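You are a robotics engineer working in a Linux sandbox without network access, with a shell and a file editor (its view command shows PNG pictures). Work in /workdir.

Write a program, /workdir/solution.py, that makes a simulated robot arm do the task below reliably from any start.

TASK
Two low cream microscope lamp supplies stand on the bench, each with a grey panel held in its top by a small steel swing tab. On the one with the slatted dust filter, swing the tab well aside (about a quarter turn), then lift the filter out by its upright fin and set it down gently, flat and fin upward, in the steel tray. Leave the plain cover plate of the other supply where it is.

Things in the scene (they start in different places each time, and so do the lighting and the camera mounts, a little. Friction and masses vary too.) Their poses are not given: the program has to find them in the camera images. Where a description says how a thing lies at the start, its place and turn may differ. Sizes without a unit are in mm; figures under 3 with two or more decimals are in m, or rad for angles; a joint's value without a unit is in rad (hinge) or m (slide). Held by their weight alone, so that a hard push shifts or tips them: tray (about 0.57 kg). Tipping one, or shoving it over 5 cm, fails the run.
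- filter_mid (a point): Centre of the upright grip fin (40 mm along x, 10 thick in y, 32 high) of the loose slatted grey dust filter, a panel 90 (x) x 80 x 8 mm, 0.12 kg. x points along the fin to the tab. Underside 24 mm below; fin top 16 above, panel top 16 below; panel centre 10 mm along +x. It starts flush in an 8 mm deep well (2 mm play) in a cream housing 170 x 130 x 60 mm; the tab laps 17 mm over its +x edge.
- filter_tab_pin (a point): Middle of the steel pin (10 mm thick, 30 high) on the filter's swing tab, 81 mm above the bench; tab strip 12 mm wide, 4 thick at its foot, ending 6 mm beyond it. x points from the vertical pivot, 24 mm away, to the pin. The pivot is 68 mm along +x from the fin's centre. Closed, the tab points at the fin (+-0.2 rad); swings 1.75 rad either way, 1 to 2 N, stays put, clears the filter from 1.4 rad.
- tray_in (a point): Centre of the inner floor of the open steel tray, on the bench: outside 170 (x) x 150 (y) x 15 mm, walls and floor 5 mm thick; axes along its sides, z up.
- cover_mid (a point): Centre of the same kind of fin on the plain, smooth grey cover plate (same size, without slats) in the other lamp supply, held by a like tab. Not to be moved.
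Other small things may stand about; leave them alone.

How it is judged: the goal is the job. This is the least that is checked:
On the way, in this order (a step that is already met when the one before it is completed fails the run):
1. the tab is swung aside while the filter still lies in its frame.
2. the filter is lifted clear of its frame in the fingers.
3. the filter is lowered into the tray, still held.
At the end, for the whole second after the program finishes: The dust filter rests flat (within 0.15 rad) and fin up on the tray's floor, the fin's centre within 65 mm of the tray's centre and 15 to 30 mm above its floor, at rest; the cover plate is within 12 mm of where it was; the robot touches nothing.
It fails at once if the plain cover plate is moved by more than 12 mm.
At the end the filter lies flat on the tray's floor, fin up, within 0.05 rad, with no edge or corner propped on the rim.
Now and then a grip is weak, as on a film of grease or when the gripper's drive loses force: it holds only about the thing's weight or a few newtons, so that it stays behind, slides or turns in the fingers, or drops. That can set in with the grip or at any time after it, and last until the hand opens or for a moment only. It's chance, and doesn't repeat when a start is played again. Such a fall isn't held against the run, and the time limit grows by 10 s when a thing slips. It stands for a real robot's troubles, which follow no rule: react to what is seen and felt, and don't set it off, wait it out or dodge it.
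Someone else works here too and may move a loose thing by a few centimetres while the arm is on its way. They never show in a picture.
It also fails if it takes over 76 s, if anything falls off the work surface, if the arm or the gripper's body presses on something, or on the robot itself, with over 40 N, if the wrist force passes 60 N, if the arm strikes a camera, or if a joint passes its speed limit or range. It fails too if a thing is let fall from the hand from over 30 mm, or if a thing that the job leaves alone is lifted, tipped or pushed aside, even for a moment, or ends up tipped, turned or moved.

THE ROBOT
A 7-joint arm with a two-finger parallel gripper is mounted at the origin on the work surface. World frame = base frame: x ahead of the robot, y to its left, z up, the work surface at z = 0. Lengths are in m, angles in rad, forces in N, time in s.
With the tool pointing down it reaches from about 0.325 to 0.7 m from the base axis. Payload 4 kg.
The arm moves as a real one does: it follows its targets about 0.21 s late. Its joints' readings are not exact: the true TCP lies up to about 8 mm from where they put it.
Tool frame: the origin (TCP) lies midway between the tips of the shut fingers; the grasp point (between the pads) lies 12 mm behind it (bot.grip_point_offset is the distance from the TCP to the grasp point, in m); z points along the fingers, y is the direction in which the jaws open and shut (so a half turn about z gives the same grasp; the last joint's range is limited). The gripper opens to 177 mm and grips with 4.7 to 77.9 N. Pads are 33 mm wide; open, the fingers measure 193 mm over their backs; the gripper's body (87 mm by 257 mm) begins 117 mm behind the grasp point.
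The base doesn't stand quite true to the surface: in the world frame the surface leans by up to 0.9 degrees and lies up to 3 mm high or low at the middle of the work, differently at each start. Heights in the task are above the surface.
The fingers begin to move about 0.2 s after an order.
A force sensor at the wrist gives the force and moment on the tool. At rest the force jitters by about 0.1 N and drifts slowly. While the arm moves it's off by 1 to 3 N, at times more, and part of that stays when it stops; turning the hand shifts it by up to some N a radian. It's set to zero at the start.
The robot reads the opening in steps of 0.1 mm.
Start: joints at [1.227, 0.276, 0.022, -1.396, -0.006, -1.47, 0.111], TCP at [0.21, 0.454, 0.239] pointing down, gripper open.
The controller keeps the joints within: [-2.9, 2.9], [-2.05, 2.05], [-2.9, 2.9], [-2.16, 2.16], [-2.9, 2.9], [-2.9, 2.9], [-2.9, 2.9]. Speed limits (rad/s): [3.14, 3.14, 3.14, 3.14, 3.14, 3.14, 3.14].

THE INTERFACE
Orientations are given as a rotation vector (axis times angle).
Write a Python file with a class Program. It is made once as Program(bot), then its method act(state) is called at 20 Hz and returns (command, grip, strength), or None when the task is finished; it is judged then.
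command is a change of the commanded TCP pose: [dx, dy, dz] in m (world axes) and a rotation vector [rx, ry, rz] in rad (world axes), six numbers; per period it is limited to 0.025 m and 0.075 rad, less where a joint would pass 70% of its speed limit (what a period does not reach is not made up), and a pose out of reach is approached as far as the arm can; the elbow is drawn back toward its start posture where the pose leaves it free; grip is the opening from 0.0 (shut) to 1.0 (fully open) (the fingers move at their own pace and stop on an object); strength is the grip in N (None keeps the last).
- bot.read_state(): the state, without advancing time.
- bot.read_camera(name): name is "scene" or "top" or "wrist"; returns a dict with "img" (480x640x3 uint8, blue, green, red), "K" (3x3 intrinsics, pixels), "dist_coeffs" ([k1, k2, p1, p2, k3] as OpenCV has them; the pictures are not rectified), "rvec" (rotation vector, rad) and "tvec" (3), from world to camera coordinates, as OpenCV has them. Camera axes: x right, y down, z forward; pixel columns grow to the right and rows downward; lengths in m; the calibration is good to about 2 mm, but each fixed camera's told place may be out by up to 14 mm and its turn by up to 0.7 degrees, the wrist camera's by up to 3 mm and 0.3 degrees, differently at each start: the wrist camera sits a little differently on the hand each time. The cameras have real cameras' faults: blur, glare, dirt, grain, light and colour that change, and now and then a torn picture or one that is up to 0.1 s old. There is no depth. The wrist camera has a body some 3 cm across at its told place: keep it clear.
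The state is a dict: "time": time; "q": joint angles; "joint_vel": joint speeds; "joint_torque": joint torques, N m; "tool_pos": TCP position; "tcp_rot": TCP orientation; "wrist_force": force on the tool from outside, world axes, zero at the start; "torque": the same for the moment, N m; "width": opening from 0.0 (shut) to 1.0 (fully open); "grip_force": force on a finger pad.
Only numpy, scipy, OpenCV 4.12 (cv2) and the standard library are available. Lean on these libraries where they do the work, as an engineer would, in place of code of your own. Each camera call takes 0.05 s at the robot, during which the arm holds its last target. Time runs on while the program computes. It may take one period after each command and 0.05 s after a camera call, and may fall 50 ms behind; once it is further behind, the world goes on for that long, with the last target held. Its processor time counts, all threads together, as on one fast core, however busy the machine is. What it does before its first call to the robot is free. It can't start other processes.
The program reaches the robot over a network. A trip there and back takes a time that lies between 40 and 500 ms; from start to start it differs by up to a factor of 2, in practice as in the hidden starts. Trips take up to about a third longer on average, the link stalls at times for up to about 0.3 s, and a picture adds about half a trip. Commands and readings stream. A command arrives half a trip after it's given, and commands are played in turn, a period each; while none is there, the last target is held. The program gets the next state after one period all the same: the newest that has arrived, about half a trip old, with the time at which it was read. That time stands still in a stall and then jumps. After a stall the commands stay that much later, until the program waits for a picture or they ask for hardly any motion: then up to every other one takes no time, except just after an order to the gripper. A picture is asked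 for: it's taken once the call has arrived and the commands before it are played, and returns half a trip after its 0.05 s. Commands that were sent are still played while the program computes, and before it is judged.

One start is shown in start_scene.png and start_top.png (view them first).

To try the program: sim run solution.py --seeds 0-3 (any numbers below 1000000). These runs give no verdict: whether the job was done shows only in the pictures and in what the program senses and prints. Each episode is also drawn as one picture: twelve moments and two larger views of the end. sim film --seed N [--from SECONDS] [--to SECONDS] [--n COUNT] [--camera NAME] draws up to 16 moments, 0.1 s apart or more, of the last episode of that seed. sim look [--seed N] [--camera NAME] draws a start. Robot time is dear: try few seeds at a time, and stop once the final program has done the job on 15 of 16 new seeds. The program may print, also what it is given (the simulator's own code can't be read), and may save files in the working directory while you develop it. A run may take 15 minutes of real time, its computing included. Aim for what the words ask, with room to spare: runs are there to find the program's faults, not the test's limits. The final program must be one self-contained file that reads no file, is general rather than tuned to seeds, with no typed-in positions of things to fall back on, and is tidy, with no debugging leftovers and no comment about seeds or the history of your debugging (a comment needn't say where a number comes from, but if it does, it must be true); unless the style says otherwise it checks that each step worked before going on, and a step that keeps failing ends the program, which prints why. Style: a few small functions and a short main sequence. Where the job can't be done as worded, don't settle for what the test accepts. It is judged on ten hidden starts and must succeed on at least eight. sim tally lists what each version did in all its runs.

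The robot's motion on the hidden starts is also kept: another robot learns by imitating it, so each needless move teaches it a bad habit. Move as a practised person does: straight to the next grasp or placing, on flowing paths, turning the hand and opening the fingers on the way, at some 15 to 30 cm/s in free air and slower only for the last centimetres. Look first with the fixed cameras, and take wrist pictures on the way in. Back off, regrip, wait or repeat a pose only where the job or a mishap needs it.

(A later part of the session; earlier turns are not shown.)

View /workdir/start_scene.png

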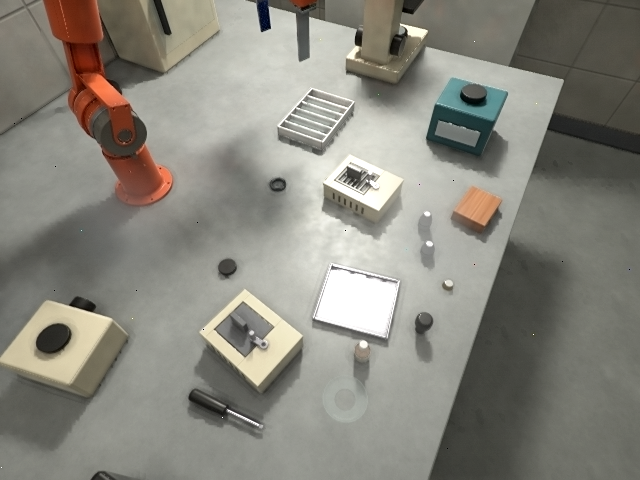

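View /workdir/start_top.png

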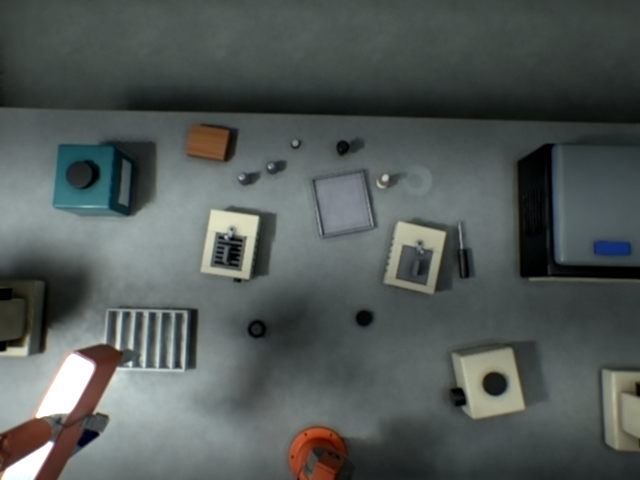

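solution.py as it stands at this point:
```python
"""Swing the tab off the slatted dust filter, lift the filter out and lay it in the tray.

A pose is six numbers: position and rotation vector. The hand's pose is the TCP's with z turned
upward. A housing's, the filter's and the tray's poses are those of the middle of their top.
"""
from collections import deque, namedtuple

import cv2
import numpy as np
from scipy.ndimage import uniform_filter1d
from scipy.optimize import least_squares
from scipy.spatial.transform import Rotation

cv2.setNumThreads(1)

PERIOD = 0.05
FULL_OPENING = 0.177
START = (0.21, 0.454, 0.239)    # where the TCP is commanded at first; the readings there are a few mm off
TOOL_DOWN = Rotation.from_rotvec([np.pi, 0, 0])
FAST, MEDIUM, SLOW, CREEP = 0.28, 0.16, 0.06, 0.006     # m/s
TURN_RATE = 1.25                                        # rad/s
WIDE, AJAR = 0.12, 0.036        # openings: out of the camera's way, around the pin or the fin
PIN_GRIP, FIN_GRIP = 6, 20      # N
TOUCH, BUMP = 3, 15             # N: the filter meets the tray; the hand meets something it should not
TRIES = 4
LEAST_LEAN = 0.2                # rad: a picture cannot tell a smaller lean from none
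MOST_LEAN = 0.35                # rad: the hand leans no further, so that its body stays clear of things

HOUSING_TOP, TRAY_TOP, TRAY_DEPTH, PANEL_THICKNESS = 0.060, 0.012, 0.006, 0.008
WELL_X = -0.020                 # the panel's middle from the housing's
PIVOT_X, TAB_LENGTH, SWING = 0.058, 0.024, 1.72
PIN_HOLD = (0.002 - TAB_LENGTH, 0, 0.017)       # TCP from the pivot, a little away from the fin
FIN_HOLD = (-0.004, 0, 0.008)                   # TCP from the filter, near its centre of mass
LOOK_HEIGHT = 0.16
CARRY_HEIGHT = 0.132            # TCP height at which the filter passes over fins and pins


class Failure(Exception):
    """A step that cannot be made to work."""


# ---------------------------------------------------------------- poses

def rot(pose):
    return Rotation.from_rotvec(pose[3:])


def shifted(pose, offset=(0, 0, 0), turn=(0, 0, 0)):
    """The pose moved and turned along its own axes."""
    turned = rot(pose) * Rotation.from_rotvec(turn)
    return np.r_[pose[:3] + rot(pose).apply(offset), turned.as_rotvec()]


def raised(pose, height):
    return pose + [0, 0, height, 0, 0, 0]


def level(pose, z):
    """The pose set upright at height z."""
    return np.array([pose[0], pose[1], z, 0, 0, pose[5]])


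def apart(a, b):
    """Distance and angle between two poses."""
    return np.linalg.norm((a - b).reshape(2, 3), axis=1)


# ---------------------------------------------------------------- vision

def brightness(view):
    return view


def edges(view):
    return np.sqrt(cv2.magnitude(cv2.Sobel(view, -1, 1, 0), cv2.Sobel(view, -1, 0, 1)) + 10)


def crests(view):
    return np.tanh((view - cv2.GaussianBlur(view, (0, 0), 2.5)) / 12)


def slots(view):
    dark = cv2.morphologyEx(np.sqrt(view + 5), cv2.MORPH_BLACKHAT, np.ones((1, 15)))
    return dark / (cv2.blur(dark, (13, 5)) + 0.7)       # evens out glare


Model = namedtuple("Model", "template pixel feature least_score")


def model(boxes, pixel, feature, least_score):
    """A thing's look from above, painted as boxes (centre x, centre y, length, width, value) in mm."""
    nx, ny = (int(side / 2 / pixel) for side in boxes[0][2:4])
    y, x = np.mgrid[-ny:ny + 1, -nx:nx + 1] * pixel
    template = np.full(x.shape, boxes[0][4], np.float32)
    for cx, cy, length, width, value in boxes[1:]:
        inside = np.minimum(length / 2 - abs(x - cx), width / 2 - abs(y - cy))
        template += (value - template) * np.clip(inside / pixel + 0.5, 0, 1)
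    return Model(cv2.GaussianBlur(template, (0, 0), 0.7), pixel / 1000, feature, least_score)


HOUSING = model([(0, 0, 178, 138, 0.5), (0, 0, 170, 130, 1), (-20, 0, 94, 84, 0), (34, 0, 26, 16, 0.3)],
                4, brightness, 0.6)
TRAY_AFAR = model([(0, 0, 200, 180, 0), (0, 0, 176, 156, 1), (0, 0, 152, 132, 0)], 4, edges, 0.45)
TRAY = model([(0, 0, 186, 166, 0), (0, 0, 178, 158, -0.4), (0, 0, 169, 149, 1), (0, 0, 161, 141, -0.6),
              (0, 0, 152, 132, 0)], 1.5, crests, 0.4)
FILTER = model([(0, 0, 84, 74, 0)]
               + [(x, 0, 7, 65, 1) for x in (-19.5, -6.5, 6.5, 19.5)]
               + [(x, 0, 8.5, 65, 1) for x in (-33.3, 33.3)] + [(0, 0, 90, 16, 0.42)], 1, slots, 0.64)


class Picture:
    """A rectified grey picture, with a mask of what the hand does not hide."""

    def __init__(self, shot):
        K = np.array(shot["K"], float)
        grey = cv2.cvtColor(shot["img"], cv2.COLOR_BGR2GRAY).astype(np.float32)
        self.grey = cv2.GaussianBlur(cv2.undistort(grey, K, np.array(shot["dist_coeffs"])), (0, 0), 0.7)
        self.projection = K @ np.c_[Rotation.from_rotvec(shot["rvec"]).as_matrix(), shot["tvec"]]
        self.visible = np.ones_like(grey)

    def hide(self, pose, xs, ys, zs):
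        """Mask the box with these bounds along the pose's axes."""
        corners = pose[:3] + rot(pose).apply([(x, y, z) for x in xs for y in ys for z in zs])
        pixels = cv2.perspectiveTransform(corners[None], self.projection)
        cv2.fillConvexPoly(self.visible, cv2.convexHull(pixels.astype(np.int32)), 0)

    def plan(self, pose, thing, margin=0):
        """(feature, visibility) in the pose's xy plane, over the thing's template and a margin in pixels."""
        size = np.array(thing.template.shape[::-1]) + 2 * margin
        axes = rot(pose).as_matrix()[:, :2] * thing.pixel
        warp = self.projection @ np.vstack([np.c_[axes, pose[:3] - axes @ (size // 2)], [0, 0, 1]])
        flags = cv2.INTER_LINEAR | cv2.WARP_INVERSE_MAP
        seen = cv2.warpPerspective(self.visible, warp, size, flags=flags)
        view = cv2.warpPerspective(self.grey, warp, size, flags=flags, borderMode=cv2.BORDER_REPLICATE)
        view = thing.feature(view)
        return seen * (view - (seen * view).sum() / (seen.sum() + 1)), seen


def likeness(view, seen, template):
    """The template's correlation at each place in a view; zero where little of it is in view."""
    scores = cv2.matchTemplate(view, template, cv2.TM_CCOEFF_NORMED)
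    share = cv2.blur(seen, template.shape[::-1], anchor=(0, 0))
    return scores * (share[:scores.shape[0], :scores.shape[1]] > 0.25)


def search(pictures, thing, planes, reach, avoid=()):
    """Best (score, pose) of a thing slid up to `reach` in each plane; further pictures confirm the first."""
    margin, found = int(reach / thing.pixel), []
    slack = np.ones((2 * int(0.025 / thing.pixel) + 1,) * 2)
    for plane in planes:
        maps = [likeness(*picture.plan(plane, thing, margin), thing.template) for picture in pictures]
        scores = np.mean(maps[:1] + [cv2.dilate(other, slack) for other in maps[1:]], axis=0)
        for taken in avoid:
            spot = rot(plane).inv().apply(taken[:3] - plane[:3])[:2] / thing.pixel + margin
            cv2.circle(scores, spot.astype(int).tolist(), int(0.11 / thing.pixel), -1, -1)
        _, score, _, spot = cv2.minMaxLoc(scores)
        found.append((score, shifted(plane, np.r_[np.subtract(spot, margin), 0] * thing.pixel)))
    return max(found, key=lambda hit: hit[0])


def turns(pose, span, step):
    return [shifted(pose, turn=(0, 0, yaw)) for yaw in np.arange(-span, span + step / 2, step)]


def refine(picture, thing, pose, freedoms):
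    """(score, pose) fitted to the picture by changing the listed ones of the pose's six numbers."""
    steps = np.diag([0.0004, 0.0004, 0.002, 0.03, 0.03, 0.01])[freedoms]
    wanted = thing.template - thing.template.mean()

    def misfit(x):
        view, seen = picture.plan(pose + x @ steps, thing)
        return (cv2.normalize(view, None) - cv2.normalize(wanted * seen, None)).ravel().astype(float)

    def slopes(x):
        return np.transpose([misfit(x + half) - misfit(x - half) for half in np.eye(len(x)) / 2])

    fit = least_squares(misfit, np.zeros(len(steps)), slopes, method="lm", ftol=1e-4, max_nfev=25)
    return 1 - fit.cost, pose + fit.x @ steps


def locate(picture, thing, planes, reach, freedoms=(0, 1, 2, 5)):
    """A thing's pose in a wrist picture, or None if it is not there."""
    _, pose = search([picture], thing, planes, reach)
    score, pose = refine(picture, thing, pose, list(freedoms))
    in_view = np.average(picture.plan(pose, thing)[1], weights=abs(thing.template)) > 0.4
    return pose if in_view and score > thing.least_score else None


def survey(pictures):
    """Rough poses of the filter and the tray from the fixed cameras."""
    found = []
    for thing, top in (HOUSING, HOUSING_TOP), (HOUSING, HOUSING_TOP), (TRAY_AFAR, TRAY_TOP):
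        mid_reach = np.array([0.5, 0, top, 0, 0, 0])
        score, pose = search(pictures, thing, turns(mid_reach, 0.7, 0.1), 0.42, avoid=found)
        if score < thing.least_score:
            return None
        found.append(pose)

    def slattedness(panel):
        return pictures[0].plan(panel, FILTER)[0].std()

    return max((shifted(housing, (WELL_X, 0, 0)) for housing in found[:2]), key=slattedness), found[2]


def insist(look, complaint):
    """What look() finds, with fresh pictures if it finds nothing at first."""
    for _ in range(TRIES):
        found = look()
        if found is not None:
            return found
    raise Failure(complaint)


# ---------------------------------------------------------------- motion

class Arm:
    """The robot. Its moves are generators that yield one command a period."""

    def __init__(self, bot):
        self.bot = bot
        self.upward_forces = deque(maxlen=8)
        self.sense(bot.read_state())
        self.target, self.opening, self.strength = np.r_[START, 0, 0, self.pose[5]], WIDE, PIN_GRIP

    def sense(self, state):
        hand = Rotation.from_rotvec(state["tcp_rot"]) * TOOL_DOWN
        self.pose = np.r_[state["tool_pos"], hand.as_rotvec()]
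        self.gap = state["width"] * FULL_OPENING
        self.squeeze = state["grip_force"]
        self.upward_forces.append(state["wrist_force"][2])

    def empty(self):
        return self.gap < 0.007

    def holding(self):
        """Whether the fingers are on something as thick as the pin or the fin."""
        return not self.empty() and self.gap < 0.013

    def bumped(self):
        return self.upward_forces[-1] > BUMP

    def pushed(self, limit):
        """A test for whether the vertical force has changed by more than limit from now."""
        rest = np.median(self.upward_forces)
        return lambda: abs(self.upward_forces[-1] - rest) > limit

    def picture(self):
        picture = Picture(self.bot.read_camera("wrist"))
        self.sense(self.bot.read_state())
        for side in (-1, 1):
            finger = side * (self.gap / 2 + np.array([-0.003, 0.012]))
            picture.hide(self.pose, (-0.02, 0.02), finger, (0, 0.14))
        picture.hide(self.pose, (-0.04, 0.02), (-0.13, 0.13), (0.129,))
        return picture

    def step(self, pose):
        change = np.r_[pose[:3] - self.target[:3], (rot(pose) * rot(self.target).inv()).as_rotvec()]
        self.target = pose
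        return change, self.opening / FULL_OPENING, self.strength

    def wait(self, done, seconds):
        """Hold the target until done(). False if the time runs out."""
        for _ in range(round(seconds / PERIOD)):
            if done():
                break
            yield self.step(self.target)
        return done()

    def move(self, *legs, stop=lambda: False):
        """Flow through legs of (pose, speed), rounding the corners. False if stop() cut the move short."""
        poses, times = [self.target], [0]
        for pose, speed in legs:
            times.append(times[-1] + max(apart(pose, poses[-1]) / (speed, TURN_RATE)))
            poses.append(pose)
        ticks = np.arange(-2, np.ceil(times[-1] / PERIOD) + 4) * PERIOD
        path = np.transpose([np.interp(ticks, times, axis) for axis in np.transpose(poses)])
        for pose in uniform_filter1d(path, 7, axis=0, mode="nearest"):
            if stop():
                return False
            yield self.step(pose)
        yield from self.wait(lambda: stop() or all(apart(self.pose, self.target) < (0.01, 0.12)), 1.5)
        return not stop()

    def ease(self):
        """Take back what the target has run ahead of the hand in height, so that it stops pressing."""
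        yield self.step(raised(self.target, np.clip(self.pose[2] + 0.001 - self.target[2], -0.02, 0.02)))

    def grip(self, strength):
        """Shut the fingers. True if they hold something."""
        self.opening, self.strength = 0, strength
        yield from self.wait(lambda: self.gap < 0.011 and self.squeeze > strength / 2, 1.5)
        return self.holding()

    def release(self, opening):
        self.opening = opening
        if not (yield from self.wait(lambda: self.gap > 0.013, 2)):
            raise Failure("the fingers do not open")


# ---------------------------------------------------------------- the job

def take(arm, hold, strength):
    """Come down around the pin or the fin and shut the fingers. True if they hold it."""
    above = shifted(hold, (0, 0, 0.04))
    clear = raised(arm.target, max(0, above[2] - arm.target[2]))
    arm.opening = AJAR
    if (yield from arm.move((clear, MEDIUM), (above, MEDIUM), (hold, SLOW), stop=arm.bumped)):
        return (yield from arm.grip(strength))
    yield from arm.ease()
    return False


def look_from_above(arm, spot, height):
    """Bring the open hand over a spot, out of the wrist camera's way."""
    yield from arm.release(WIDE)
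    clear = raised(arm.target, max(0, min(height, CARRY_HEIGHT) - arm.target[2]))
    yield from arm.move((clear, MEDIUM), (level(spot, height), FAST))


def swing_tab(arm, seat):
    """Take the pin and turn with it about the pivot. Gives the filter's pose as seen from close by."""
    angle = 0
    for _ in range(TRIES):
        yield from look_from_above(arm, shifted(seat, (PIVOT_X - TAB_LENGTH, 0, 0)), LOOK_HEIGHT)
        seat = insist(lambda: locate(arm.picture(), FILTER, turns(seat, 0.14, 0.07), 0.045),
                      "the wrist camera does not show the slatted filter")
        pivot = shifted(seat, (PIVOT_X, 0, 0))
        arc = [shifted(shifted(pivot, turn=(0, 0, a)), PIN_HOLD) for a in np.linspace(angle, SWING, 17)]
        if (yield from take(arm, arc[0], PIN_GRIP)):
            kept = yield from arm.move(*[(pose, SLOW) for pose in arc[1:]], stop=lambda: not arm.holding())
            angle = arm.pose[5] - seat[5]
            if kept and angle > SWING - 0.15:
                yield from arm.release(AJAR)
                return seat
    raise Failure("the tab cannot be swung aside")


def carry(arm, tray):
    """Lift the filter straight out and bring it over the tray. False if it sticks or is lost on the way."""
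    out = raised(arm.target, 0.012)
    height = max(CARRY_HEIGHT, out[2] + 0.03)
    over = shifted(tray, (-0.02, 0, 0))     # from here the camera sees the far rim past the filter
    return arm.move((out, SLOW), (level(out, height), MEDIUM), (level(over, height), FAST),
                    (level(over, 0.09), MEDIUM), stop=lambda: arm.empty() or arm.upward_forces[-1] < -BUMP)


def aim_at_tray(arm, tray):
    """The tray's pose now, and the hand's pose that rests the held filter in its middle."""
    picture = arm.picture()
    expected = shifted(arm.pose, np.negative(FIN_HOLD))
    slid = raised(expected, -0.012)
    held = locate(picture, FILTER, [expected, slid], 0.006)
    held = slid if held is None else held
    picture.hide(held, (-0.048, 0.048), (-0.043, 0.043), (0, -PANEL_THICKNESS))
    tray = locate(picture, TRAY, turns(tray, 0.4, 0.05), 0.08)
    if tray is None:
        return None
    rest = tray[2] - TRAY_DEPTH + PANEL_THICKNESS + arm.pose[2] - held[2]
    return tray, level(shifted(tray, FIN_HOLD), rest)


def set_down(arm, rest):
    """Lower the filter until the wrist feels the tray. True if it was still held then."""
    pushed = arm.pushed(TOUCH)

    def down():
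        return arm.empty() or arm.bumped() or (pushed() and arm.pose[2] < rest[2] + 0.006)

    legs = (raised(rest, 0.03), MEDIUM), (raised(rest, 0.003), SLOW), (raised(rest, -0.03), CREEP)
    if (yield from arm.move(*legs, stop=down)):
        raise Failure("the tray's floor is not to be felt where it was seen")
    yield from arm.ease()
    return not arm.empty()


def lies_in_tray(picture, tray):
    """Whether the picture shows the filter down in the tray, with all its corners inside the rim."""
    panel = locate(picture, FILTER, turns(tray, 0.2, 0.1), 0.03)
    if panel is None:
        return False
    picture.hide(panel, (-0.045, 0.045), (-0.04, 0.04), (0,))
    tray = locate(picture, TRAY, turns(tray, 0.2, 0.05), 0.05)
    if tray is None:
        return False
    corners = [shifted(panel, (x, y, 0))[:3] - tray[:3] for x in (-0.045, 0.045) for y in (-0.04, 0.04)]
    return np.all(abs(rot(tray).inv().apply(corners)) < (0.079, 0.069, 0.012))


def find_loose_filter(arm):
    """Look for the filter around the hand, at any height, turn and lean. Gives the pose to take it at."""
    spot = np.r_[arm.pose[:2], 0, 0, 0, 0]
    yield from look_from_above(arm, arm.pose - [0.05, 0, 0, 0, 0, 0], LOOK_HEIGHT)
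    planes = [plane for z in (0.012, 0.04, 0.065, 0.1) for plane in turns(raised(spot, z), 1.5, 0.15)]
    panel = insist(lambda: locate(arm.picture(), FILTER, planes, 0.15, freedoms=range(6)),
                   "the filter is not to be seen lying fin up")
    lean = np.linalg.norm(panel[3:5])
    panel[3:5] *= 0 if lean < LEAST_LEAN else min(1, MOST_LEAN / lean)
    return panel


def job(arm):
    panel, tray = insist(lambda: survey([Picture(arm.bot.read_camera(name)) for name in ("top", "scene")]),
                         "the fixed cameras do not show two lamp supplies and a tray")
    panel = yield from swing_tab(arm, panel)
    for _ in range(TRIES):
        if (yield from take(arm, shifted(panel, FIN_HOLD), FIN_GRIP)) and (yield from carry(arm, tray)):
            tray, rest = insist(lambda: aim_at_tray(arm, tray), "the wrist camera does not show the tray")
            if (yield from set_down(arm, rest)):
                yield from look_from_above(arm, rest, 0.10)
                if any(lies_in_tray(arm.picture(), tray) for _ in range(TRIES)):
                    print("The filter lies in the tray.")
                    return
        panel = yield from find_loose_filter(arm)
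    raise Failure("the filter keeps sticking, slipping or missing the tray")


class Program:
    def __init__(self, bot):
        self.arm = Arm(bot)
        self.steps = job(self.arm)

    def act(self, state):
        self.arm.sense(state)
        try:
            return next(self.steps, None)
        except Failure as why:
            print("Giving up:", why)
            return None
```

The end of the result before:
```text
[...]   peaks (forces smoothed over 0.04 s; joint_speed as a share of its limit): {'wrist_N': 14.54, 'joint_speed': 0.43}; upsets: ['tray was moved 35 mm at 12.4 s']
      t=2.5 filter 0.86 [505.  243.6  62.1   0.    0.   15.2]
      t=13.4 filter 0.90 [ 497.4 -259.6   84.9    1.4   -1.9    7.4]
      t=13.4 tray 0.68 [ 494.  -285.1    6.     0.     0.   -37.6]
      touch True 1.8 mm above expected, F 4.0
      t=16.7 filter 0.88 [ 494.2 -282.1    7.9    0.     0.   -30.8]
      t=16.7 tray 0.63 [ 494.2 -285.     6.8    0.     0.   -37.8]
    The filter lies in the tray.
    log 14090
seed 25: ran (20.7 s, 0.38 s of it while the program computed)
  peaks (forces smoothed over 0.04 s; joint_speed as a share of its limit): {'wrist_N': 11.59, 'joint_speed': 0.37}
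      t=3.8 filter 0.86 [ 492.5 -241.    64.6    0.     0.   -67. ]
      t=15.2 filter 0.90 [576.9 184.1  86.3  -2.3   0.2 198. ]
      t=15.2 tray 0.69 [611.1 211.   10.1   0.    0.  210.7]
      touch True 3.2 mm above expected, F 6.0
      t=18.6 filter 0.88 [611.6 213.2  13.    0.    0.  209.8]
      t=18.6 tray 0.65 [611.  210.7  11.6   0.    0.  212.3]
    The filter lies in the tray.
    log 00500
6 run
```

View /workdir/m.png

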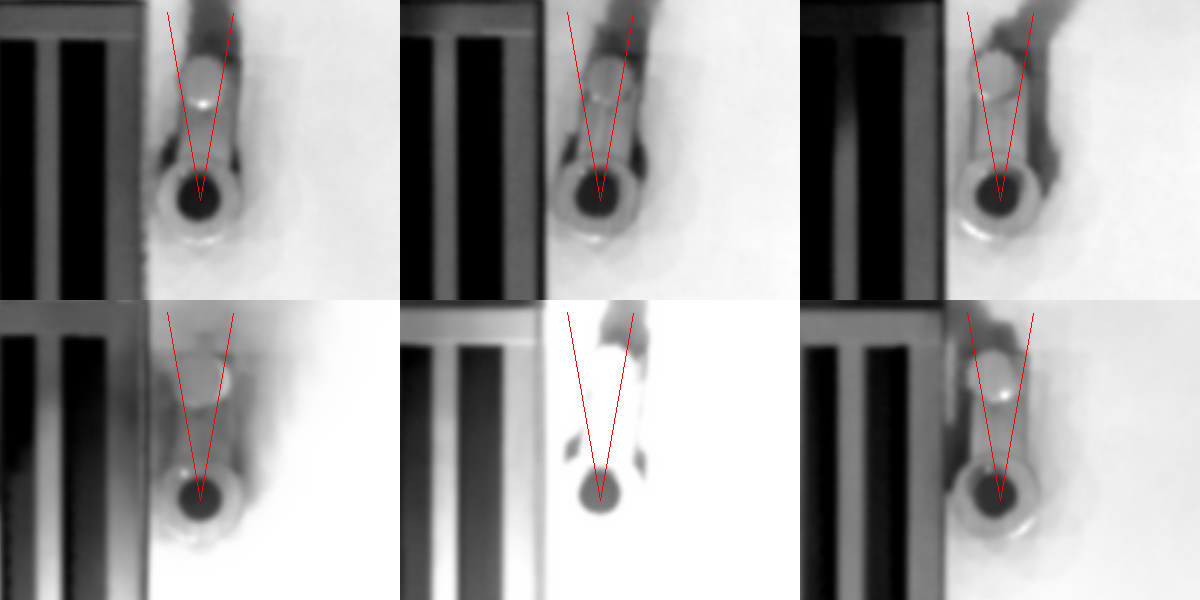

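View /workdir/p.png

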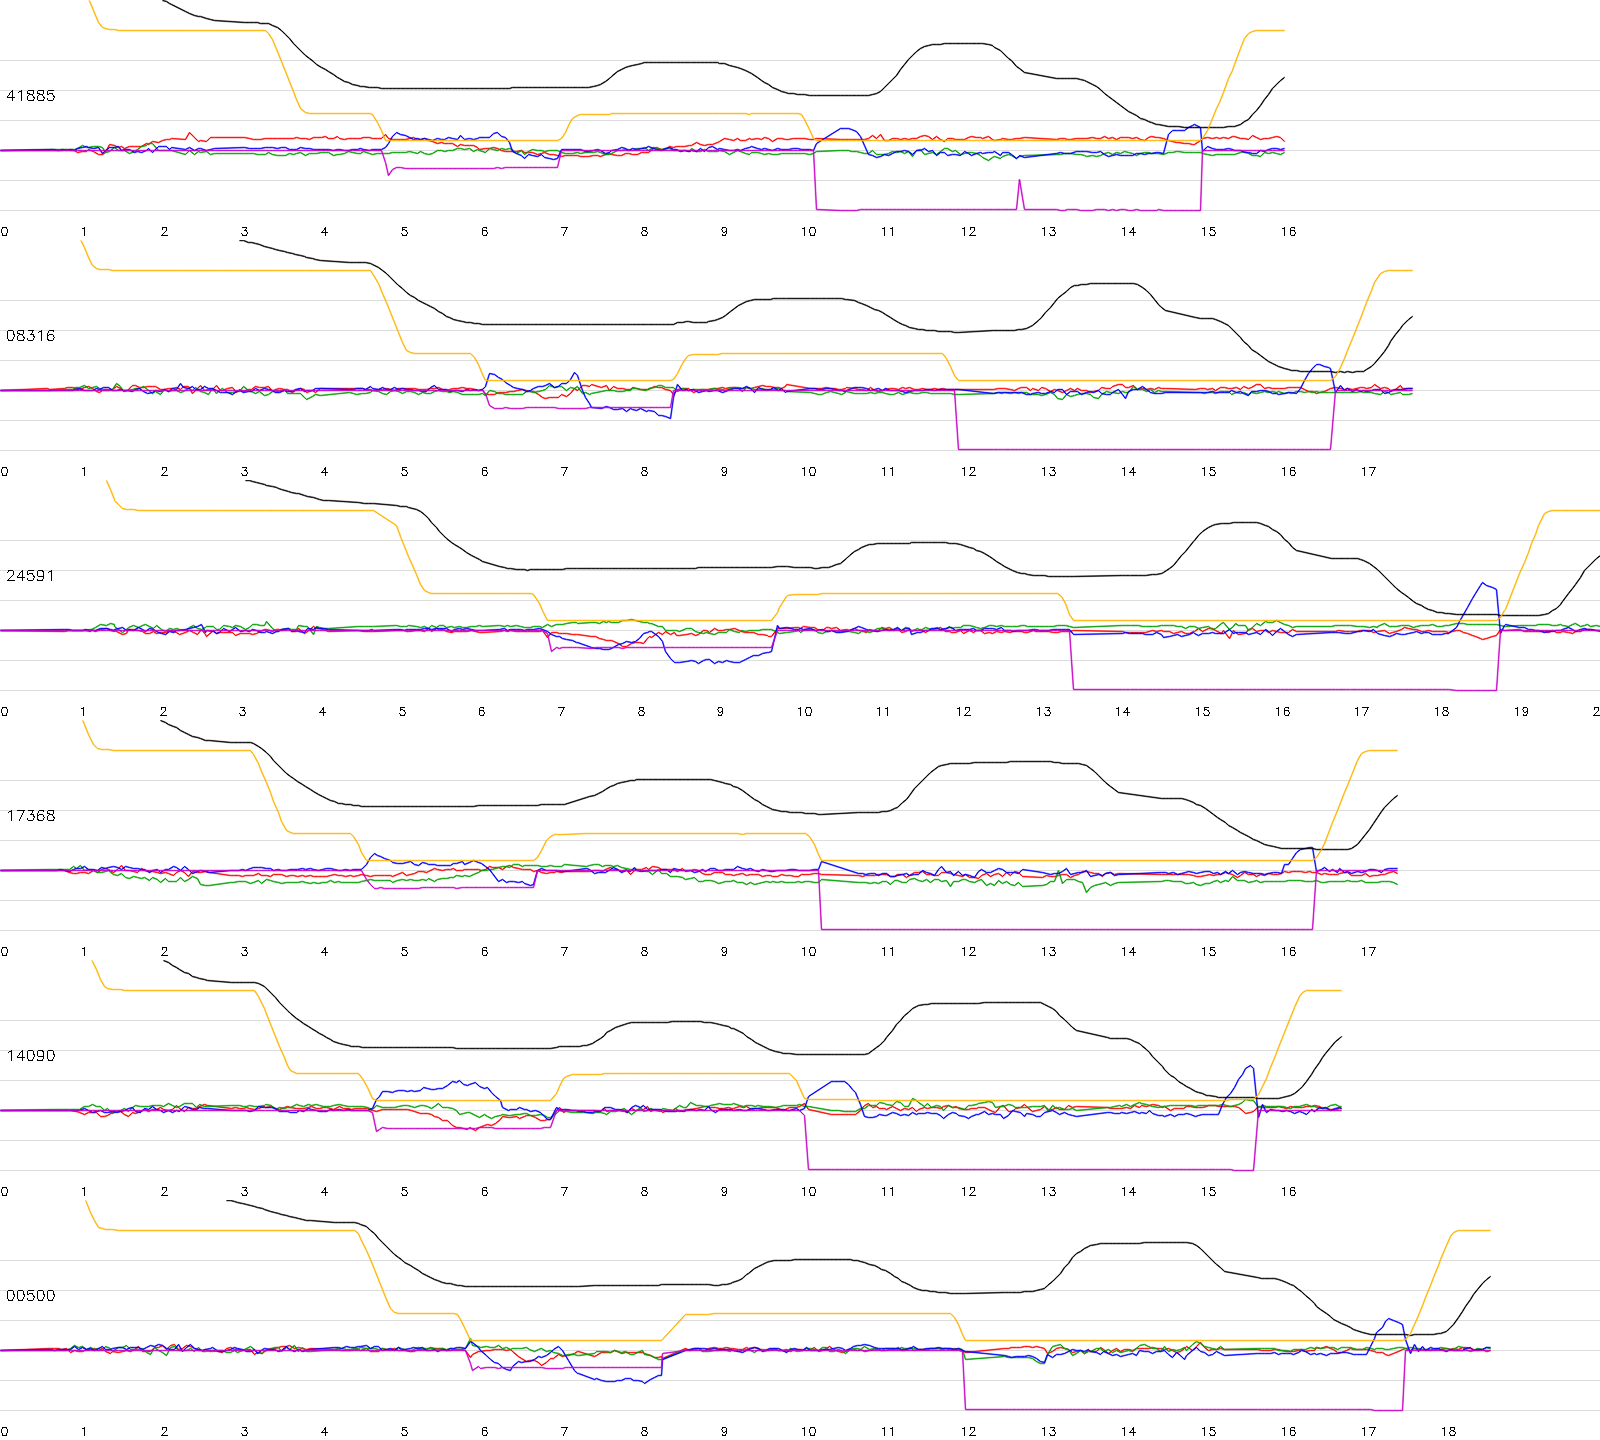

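```bash
cd /workdir; python3 - <<'E'
s=open('solution.py').read()
a=s.index("PERIOD = 0.05");b=s.index("class Failure")
s=s[:a]+'''PERIOD = 0.05
FULL_OPENING = 0.177
START = (0.21, 0.454, 0.239)    # where the TCP is commanded at first; the readings there are a few mm off
TOOL_DOWN = Rotation.from_rotvec([np.pi, 0, 0])

FAST, MEDIUM, SLOW, CREEP = 0.28, 0.16, 0.06, 0.006     # m/s
TURN_RATE = 1.25                # rad/s
WIDE, AJAR = 0.12, 0.036        # openings: out of the camera's way; around the pin or the fin
PIN_GRIP, FIN_GRIP = 6, 20      # N
TOUCH, BUMP = 3, 15             # N: the filter meets the tray; the hand meets something it should not
LOOK_HEIGHT = 0.16              # TCP height for wrist pictures before a grasp
CARRY_HEIGHT = 0.132            # TCP height at which the filter passes over fins and pins
LEAST_LEAN = 0.2                # rad: a picture cannot be trusted to tell a smaller lean from none
MOST_LEAN = 0.35                # rad: the hand leans no further, so that its body stays clear of things
TRIES = 4

HOUSING_TOP, PANEL_THICKNESS = 0.060, 0.008
TRAY_TOP, TRAY_DEPTH = 0.012, 0.005         # the rim's crest as it looks: above the bench, above the floor
WELL_X = -0.020                             # the panel's middle from the housing's
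PIVOT_X, TAB_LENGTH = 0.058, 0.024          # the pivot from the panel's middle; the pin from the pivot
SWING = 1.72                                # the hand's turn; the tab trails it by about 0.1 rad
PIN_HOLD = (0.002 - TAB_LENGTH, 0, 0.017)   # TCP from the pivot, a little away from the fin
FIN_HOLD = (-0.004, 0, 0.008)               # TCP from the filter, near its centre of mass


'''+s[b:]
def rep(a,b):
    global s
    assert s.count(a)==1,a
    s=s.replace(a,b)
rep("slots, 0.64)","slots, 0.6)")
rep("def crests(view):\n",'def crests(view):\n    """Thin bright lines, such as the tray\'s rim."""\n')
rep("def slots(view):\n",'def slots(view):\n    """Narrow dark bands across x, such as the gaps between the filter\'s slats."""\n')
rep("Bring the open hand over a spot, out of the wrist camera's way.","Let go, rise and bring the hand over a spot, with the fingers out of the wrist camera's way.")
open('solution.py','w').write(s)
E
sim run solution.py --seeds 100-107 | grep -v printed | tee f1.txt
```

```text
seed 100: ran (20.06 s, 0.33 s of it while the program computed)
  peaks (forces smoothed over 0.04 s; joint_speed as a share of its limit): {'wrist_N': 12.49, 'joint_speed': 0.38}
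    The filter lies in the tray.
seed 101: ran (20.94 s, 0.31 s of it while the program computed)
  peaks (forces smoothed over 0.04 s; joint_speed as a share of its limit): {'wrist_N': 7.7, 'joint_speed': 0.37}
    The filter lies in the tray.
seed 102: ran (20.01 s, 0.36 s of it while the program computed)
  peaks (forces smoothed over 0.04 s; joint_speed as a share of its limit): {'wrist_N': 13.55, 'joint_speed': 0.39}; upsets: ['tray was moved 26 mm at 2.3 s']
    The filter lies in the tray.
seed 103: ran (22.0 s, 0.33 s of it while the program computed)
  peaks (forces smoothed over 0.04 s; joint_speed as a share of its limit): {'wrist_N': 17.49, 'joint_speed': 0.4}; upsets: ['tray was moved 18 mm at 2.6 s']
    The filter lies in the tray.
seed 104: ran (18.63 s, 0.35 s of it while the program computed)
  peaks (forces smoothed over 0.04 s; joint_speed as a share of its limit): {'wrist_N': 12.78, 'joint_speed': 0.41}
    The filter lies in the tray.
seed 105: ran (18.47 s, 0.37 s of it while the program computed)
  peaks (forces smoothed over 0.04 s; joint_speed as a share of its limit): {'wrist_N': 11.97, 'joint_speed': 0.41}; upsets: ['tray was moved 29 mm at 12.1 s']
    The filter lies in the tray.
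seed 106: ran (19.27 s, 0.39 s of it while the program computed)
  peaks (forces smoothed over 0.04 s; joint_speed as a share of its limit): {'wrist_N': 10.98, 'joint_speed': 0.37}
    The filter lies in the tray.
seed 107: ran (20.2 s, 0.4 s of it while the program computed)
  peaks (forces smoothed over 0.04 s; joint_speed as a share of its limit): {'wrist_N': 9.22, 'joint_speed': 0.37}
    The filter lies in the tray.
seed 100 drawn, picture: /workdir/pics/film_52_100.png
seed 101 drawn, picture: /workdir/pics/film_52_101.png
seed 102 drawn, picture: /workdir/pics/film_52_102.png
seed 103 drawn, picture: /workdir/pics/film_52_103.png
seed 104 drawn, picture: /workdir/pics/film_52_104.png
seed 105 drawn, picture: /workdir/pics/film_52_105.png
seed 106 drawn, picture: /workdir/pics/film_52_106.png
seed 107 drawn, picture: /workdir/pics/film_52_107.png
8 run
```

```bash
cd /workdir; sim run solution.py --seeds 108-115 | grep -v -E "printed|drawn"; python3 - <<'E'
import glob,cv2,numpy as np
im=[]
for s in range(100,116):
    i=cv2.resize(cv2.imread(glob.glob(f'pics/film_*_{s}.png')[0])[675:],None,fx=.75,fy=.75,interpolation=cv2.INTER_AREA);cv2.putText(i,str(s),(5,40),0,.8,(0,0,255),2);im.append(i)
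for h in (0,1): cv2.imwrite(f'e{h}.png',np.vstack([np.hstack(im[k:k+2]) for k in range(8*h,8*h+8,2)]))
E
sim tally
```

View /workdir/e0.png

View /workdir/e1.png

```text
seed 108: ran (20.52 s, 0.38 s of it while the program computed)
  peaks (forces smoothed over 0.04 s; joint_speed as a share of its limit): {'wrist_N': 8.51, 'joint_speed': 0.37}; upsets: ['tray was moved 27 mm at 14.1 s']
    The filter lies in the tray.
seed 109: ran (20.22 s, 0.32 s of it while the program computed)
  peaks (forces smoothed over 0.04 s; joint_speed as a share of its limit): {'wrist_N': 12.04, 'joint_speed': 0.37}
    The filter lies in the tray.
seed 110: ran (19.82 s, 0.36 s of it while the program computed)
  peaks (forces smoothed over 0.04 s; joint_speed as a share of its limit): {'wrist_N': 11.25, 'joint_speed': 0.37}
    The filter lies in the tray.
seed 111: ran (19.22 s, 0.38 s of it while the program computed)
  peaks (forces smoothed over 0.04 s; joint_speed as a share of its limit): {'wrist_N': 29.56, 'joint_speed': 0.37}
    The filter lies in the tray.
seed 112: ran (18.0 s, 0.33 s of it while the program computed)
  peaks (forces smoothed over 0.04 s; joint_speed as a share of its limit): {'wrist_N': 9.45, 'joint_speed': 0.4}
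    The filter lies in the tray.
seed 113: ran (19.18 s, 0.29 s of it while the program computed)
  peaks (forces smoothed over 0.04 s; joint_speed as a share of its limit): {'wrist_N': 12.29, 'joint_speed': 0.39}
    The filter lies in the tray.
seed 114: ran (20.16 s, 0.33 s of it while the program computed)
  peaks (forces smoothed over 0.04 s; joint_speed as a share of its limit): {'wrist_N': 16.45, 'joint_speed': 0.38}
    The filter lies in the tray.
seed 115: ran (18.76 s, 0.36 s of it while the program computed)
  peaks (forces smoothed over 0.04 s; joint_speed as a share of its limit): {'wrist_N': 12.69, 'joint_speed': 0.42}
    The filter lies in the tray.
8 run
versions 1-6: 28 runs
version 7, dbg.py: 1 runs, on seeds 7; peak wrist force 11 N, highest fall 10 mm, largest shift of a thing to be left alone 0 mm
version 8, dbg.py: 1 runs, on seeds 8; peak wrist force 11 N, highest fall 16 mm, largest shift of a thing to be left alone 0 mm
version 9, dbg.py: 1 runs, on seeds 9; peak wrist force 10 N, highest fall 9 mm, largest shift of a thing to be left alone 0 mm
version 10, dbg.py: 1 runs, on seeds 10; peak wrist force 11 N, highest fall 79 mm, largest shift of a thing to be left alone 0 mm
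version 11, dbg.py: 1 runs, on seeds 11; peak wrist force 11 N, highest fall 87 mm, largest shift of a thing to be left alone 0 mm
version 12, dbg.py: 1 runs, on seeds 6; peak wrist force 12 N, highest fall 2 mm, largest shift of a thing to be left alone 0 mm
version 13, dbg.py: 1 runs, on seeds 7; peak wrist force 11 N, highest fall 14 mm, largest shift of a thing to be left alone 0 mm
version 14, dbg.py: 1 runs, on seeds 8; peak wrist force 11 N, highest fall 78 mm, largest shift of a thing to be left alone 0 mm
version 15, dbg.py: 1 runs, on seeds 9; peak wrist force 10 N, highest fall 9 mm, largest shift of a thing to be left alone 0 mm
version 16, dbg.py: 1 runs, on seeds 10; peak wrist force 11 N, highest fall 79 mm, largest shift of a thing to be left alone 0 mm
version 17, dbg.py: 6 runs, on seeds 20-25; peak wrist force 15 N, highest fall 0 mm, largest shift of a thing to be left alone 0 mm
version 18, solution.py as it stands: 16 runs, on seeds 100-115; peak wrist force 30 N, highest fall 0 mm, largest shift of a thing to be left alone 0 mm
```

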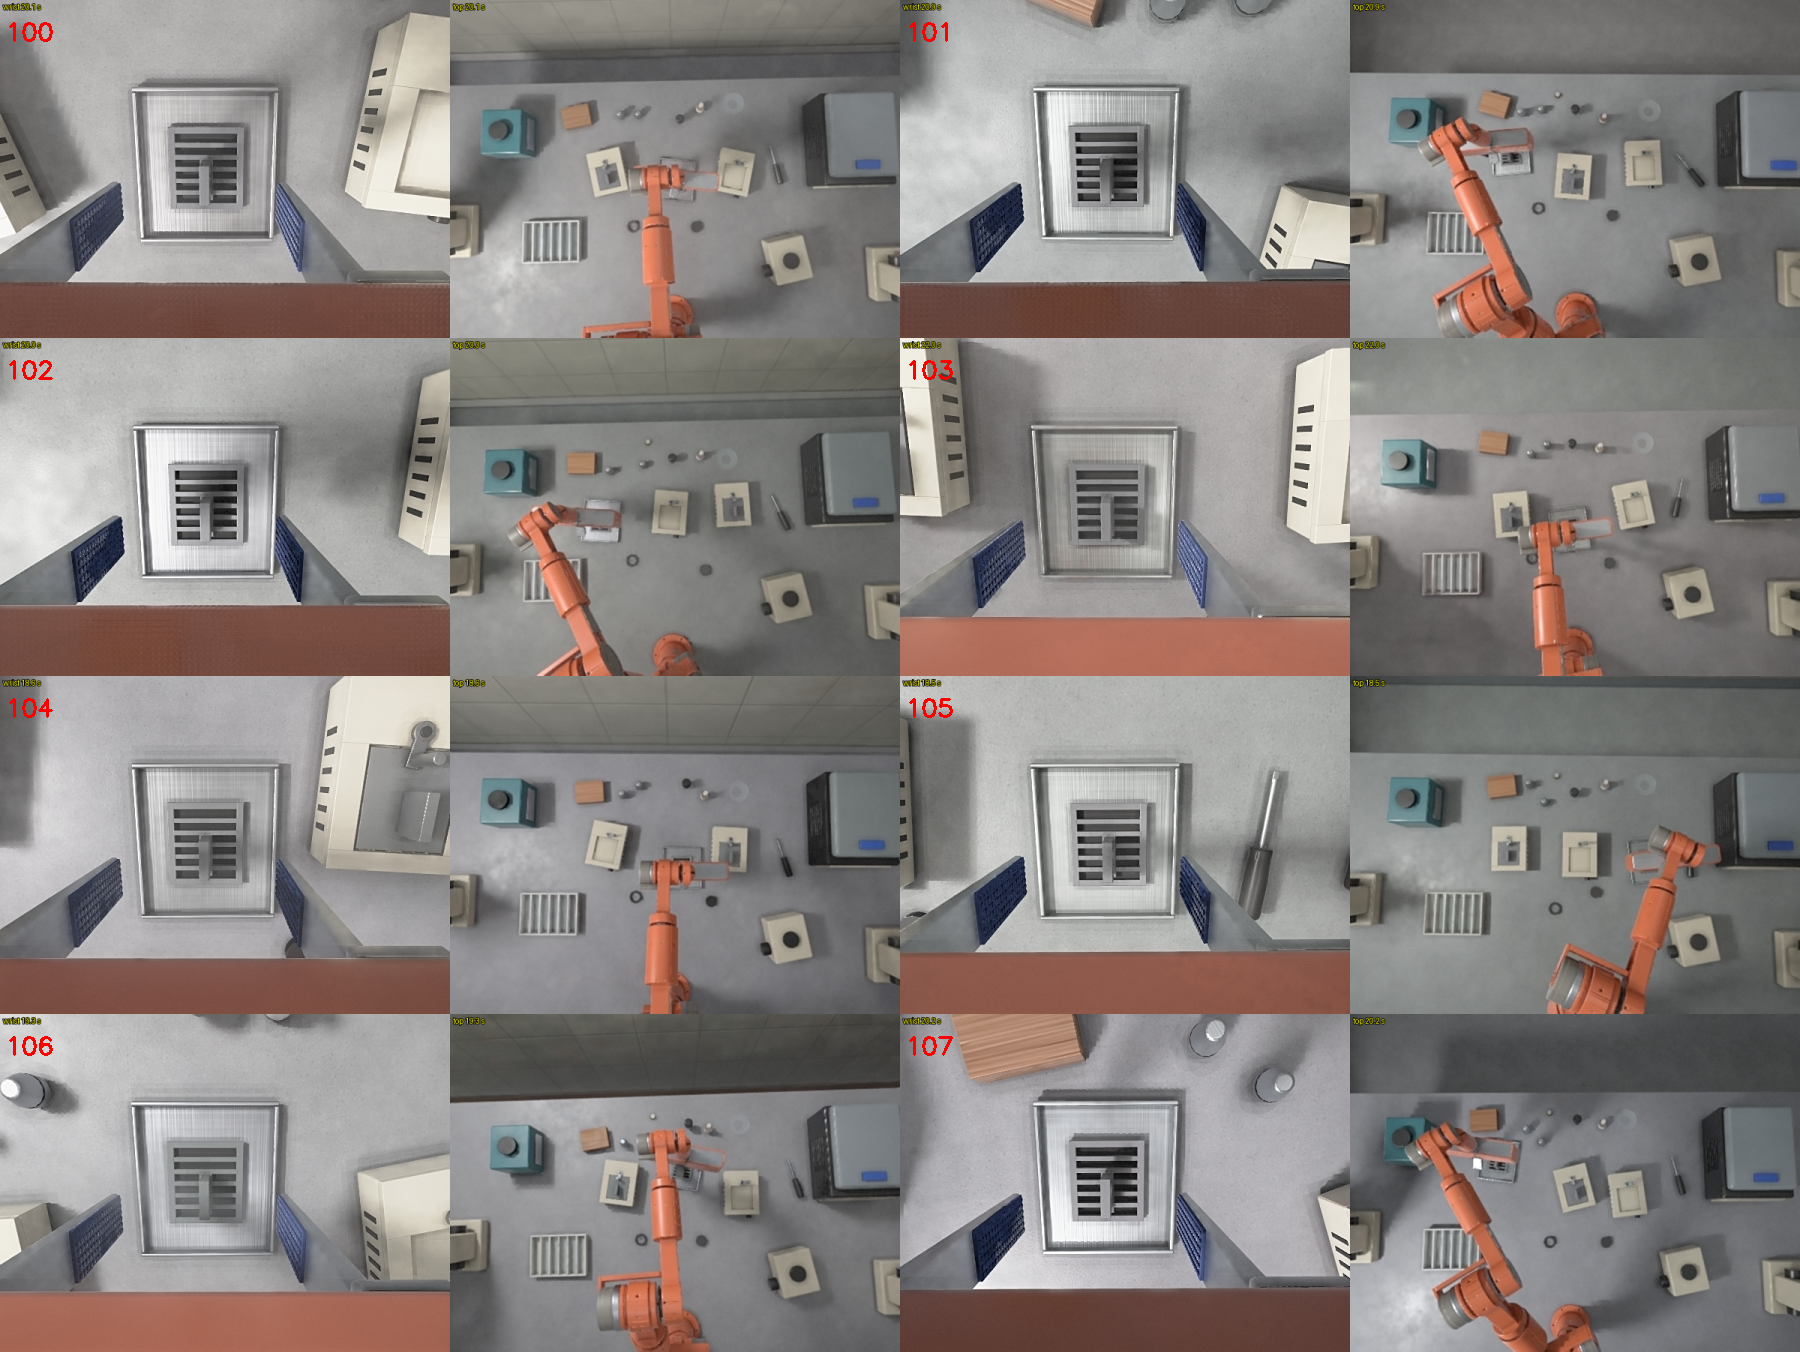

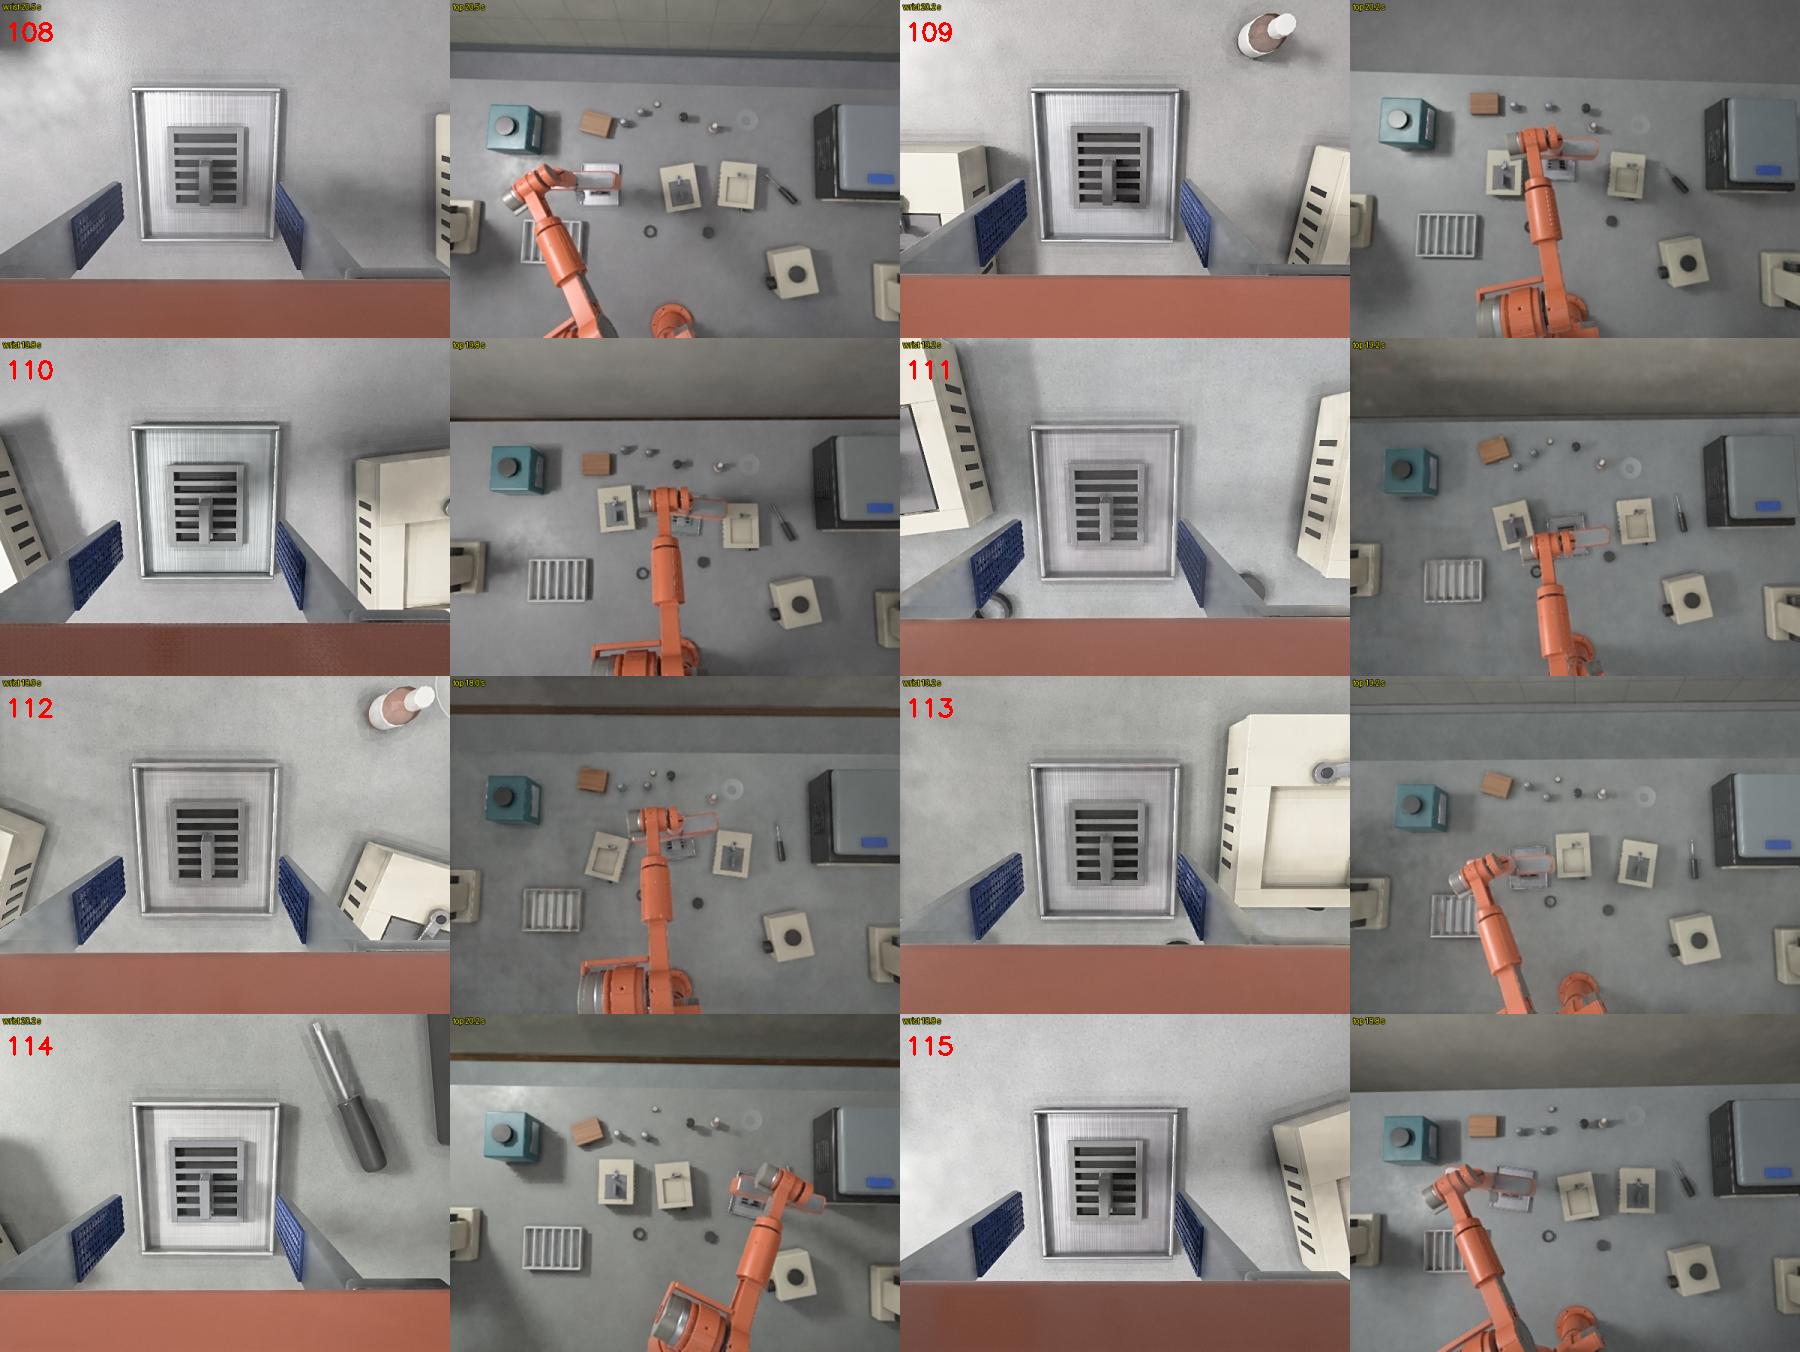

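```bash
cd /workdir; sim film --seed 111 --from 5.5 --to 18.5 --n 16 --camera wrist | tee o.txt; cp $(grep -o '/workdir/pics/[^ ]*png' o.txt | head -1) m.png; grep -n -i -E "seed|pickle|open\(|debug|print|^import|^from" solution.py; wc -l solution.py; sim tally | tail -1
```

View /workdir/m.png

```text
picture: /workdir/pics/part_0_111.png
6:from collections import deque, namedtuple
8:import cv2
9:import numpy as np
10:from scipy.ndimage import uniform_filter1d
11:from scipy.optimize import least_squares
12:from scipy.spatial.transform import Rotation
416:                    print("The filter lies in the tray.")
432:            print("Giving up:", why)
433 solution.py
version 18, solution.py as it stands: 16 runs, on seeds 100-115; peak wrist force 30 N, highest fall 0 mm, largest shift of a thing to be left alone 0 mm
```

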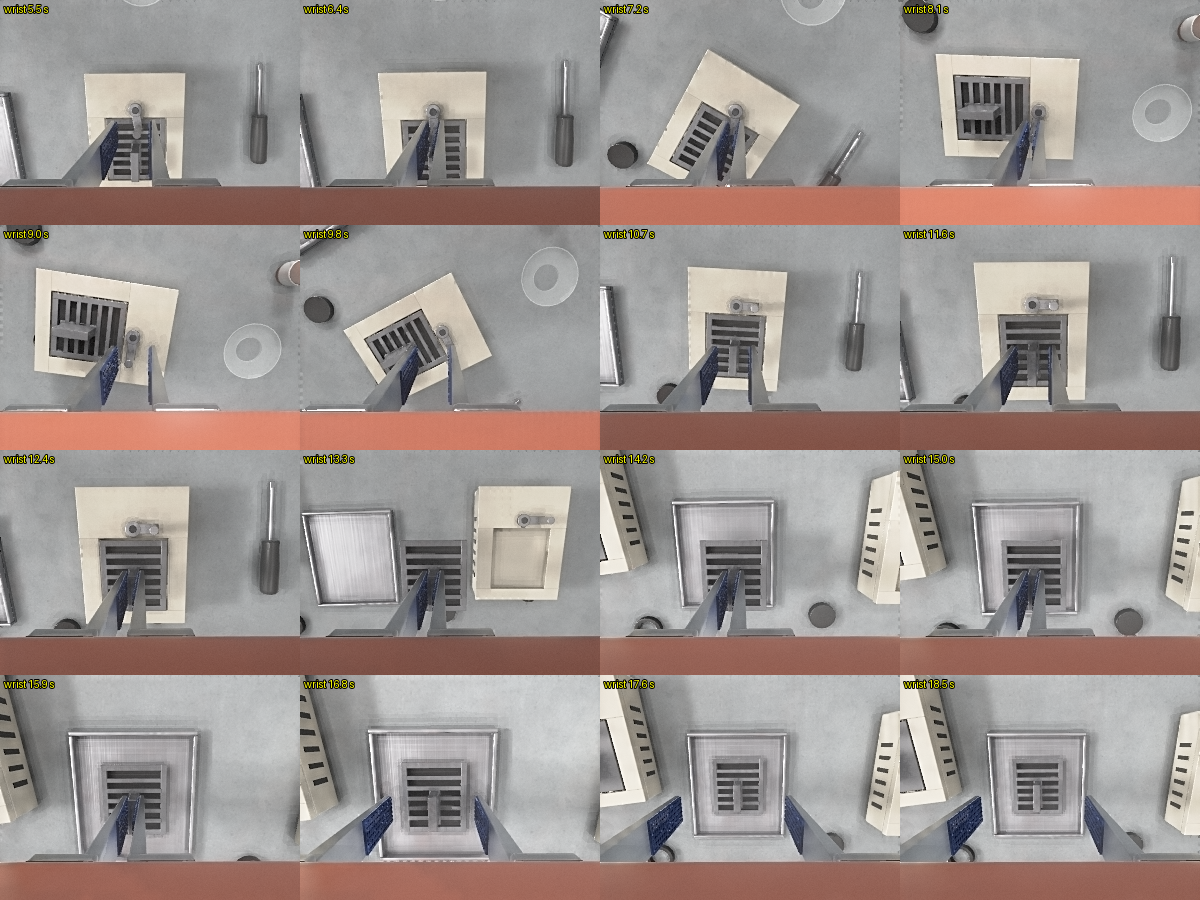

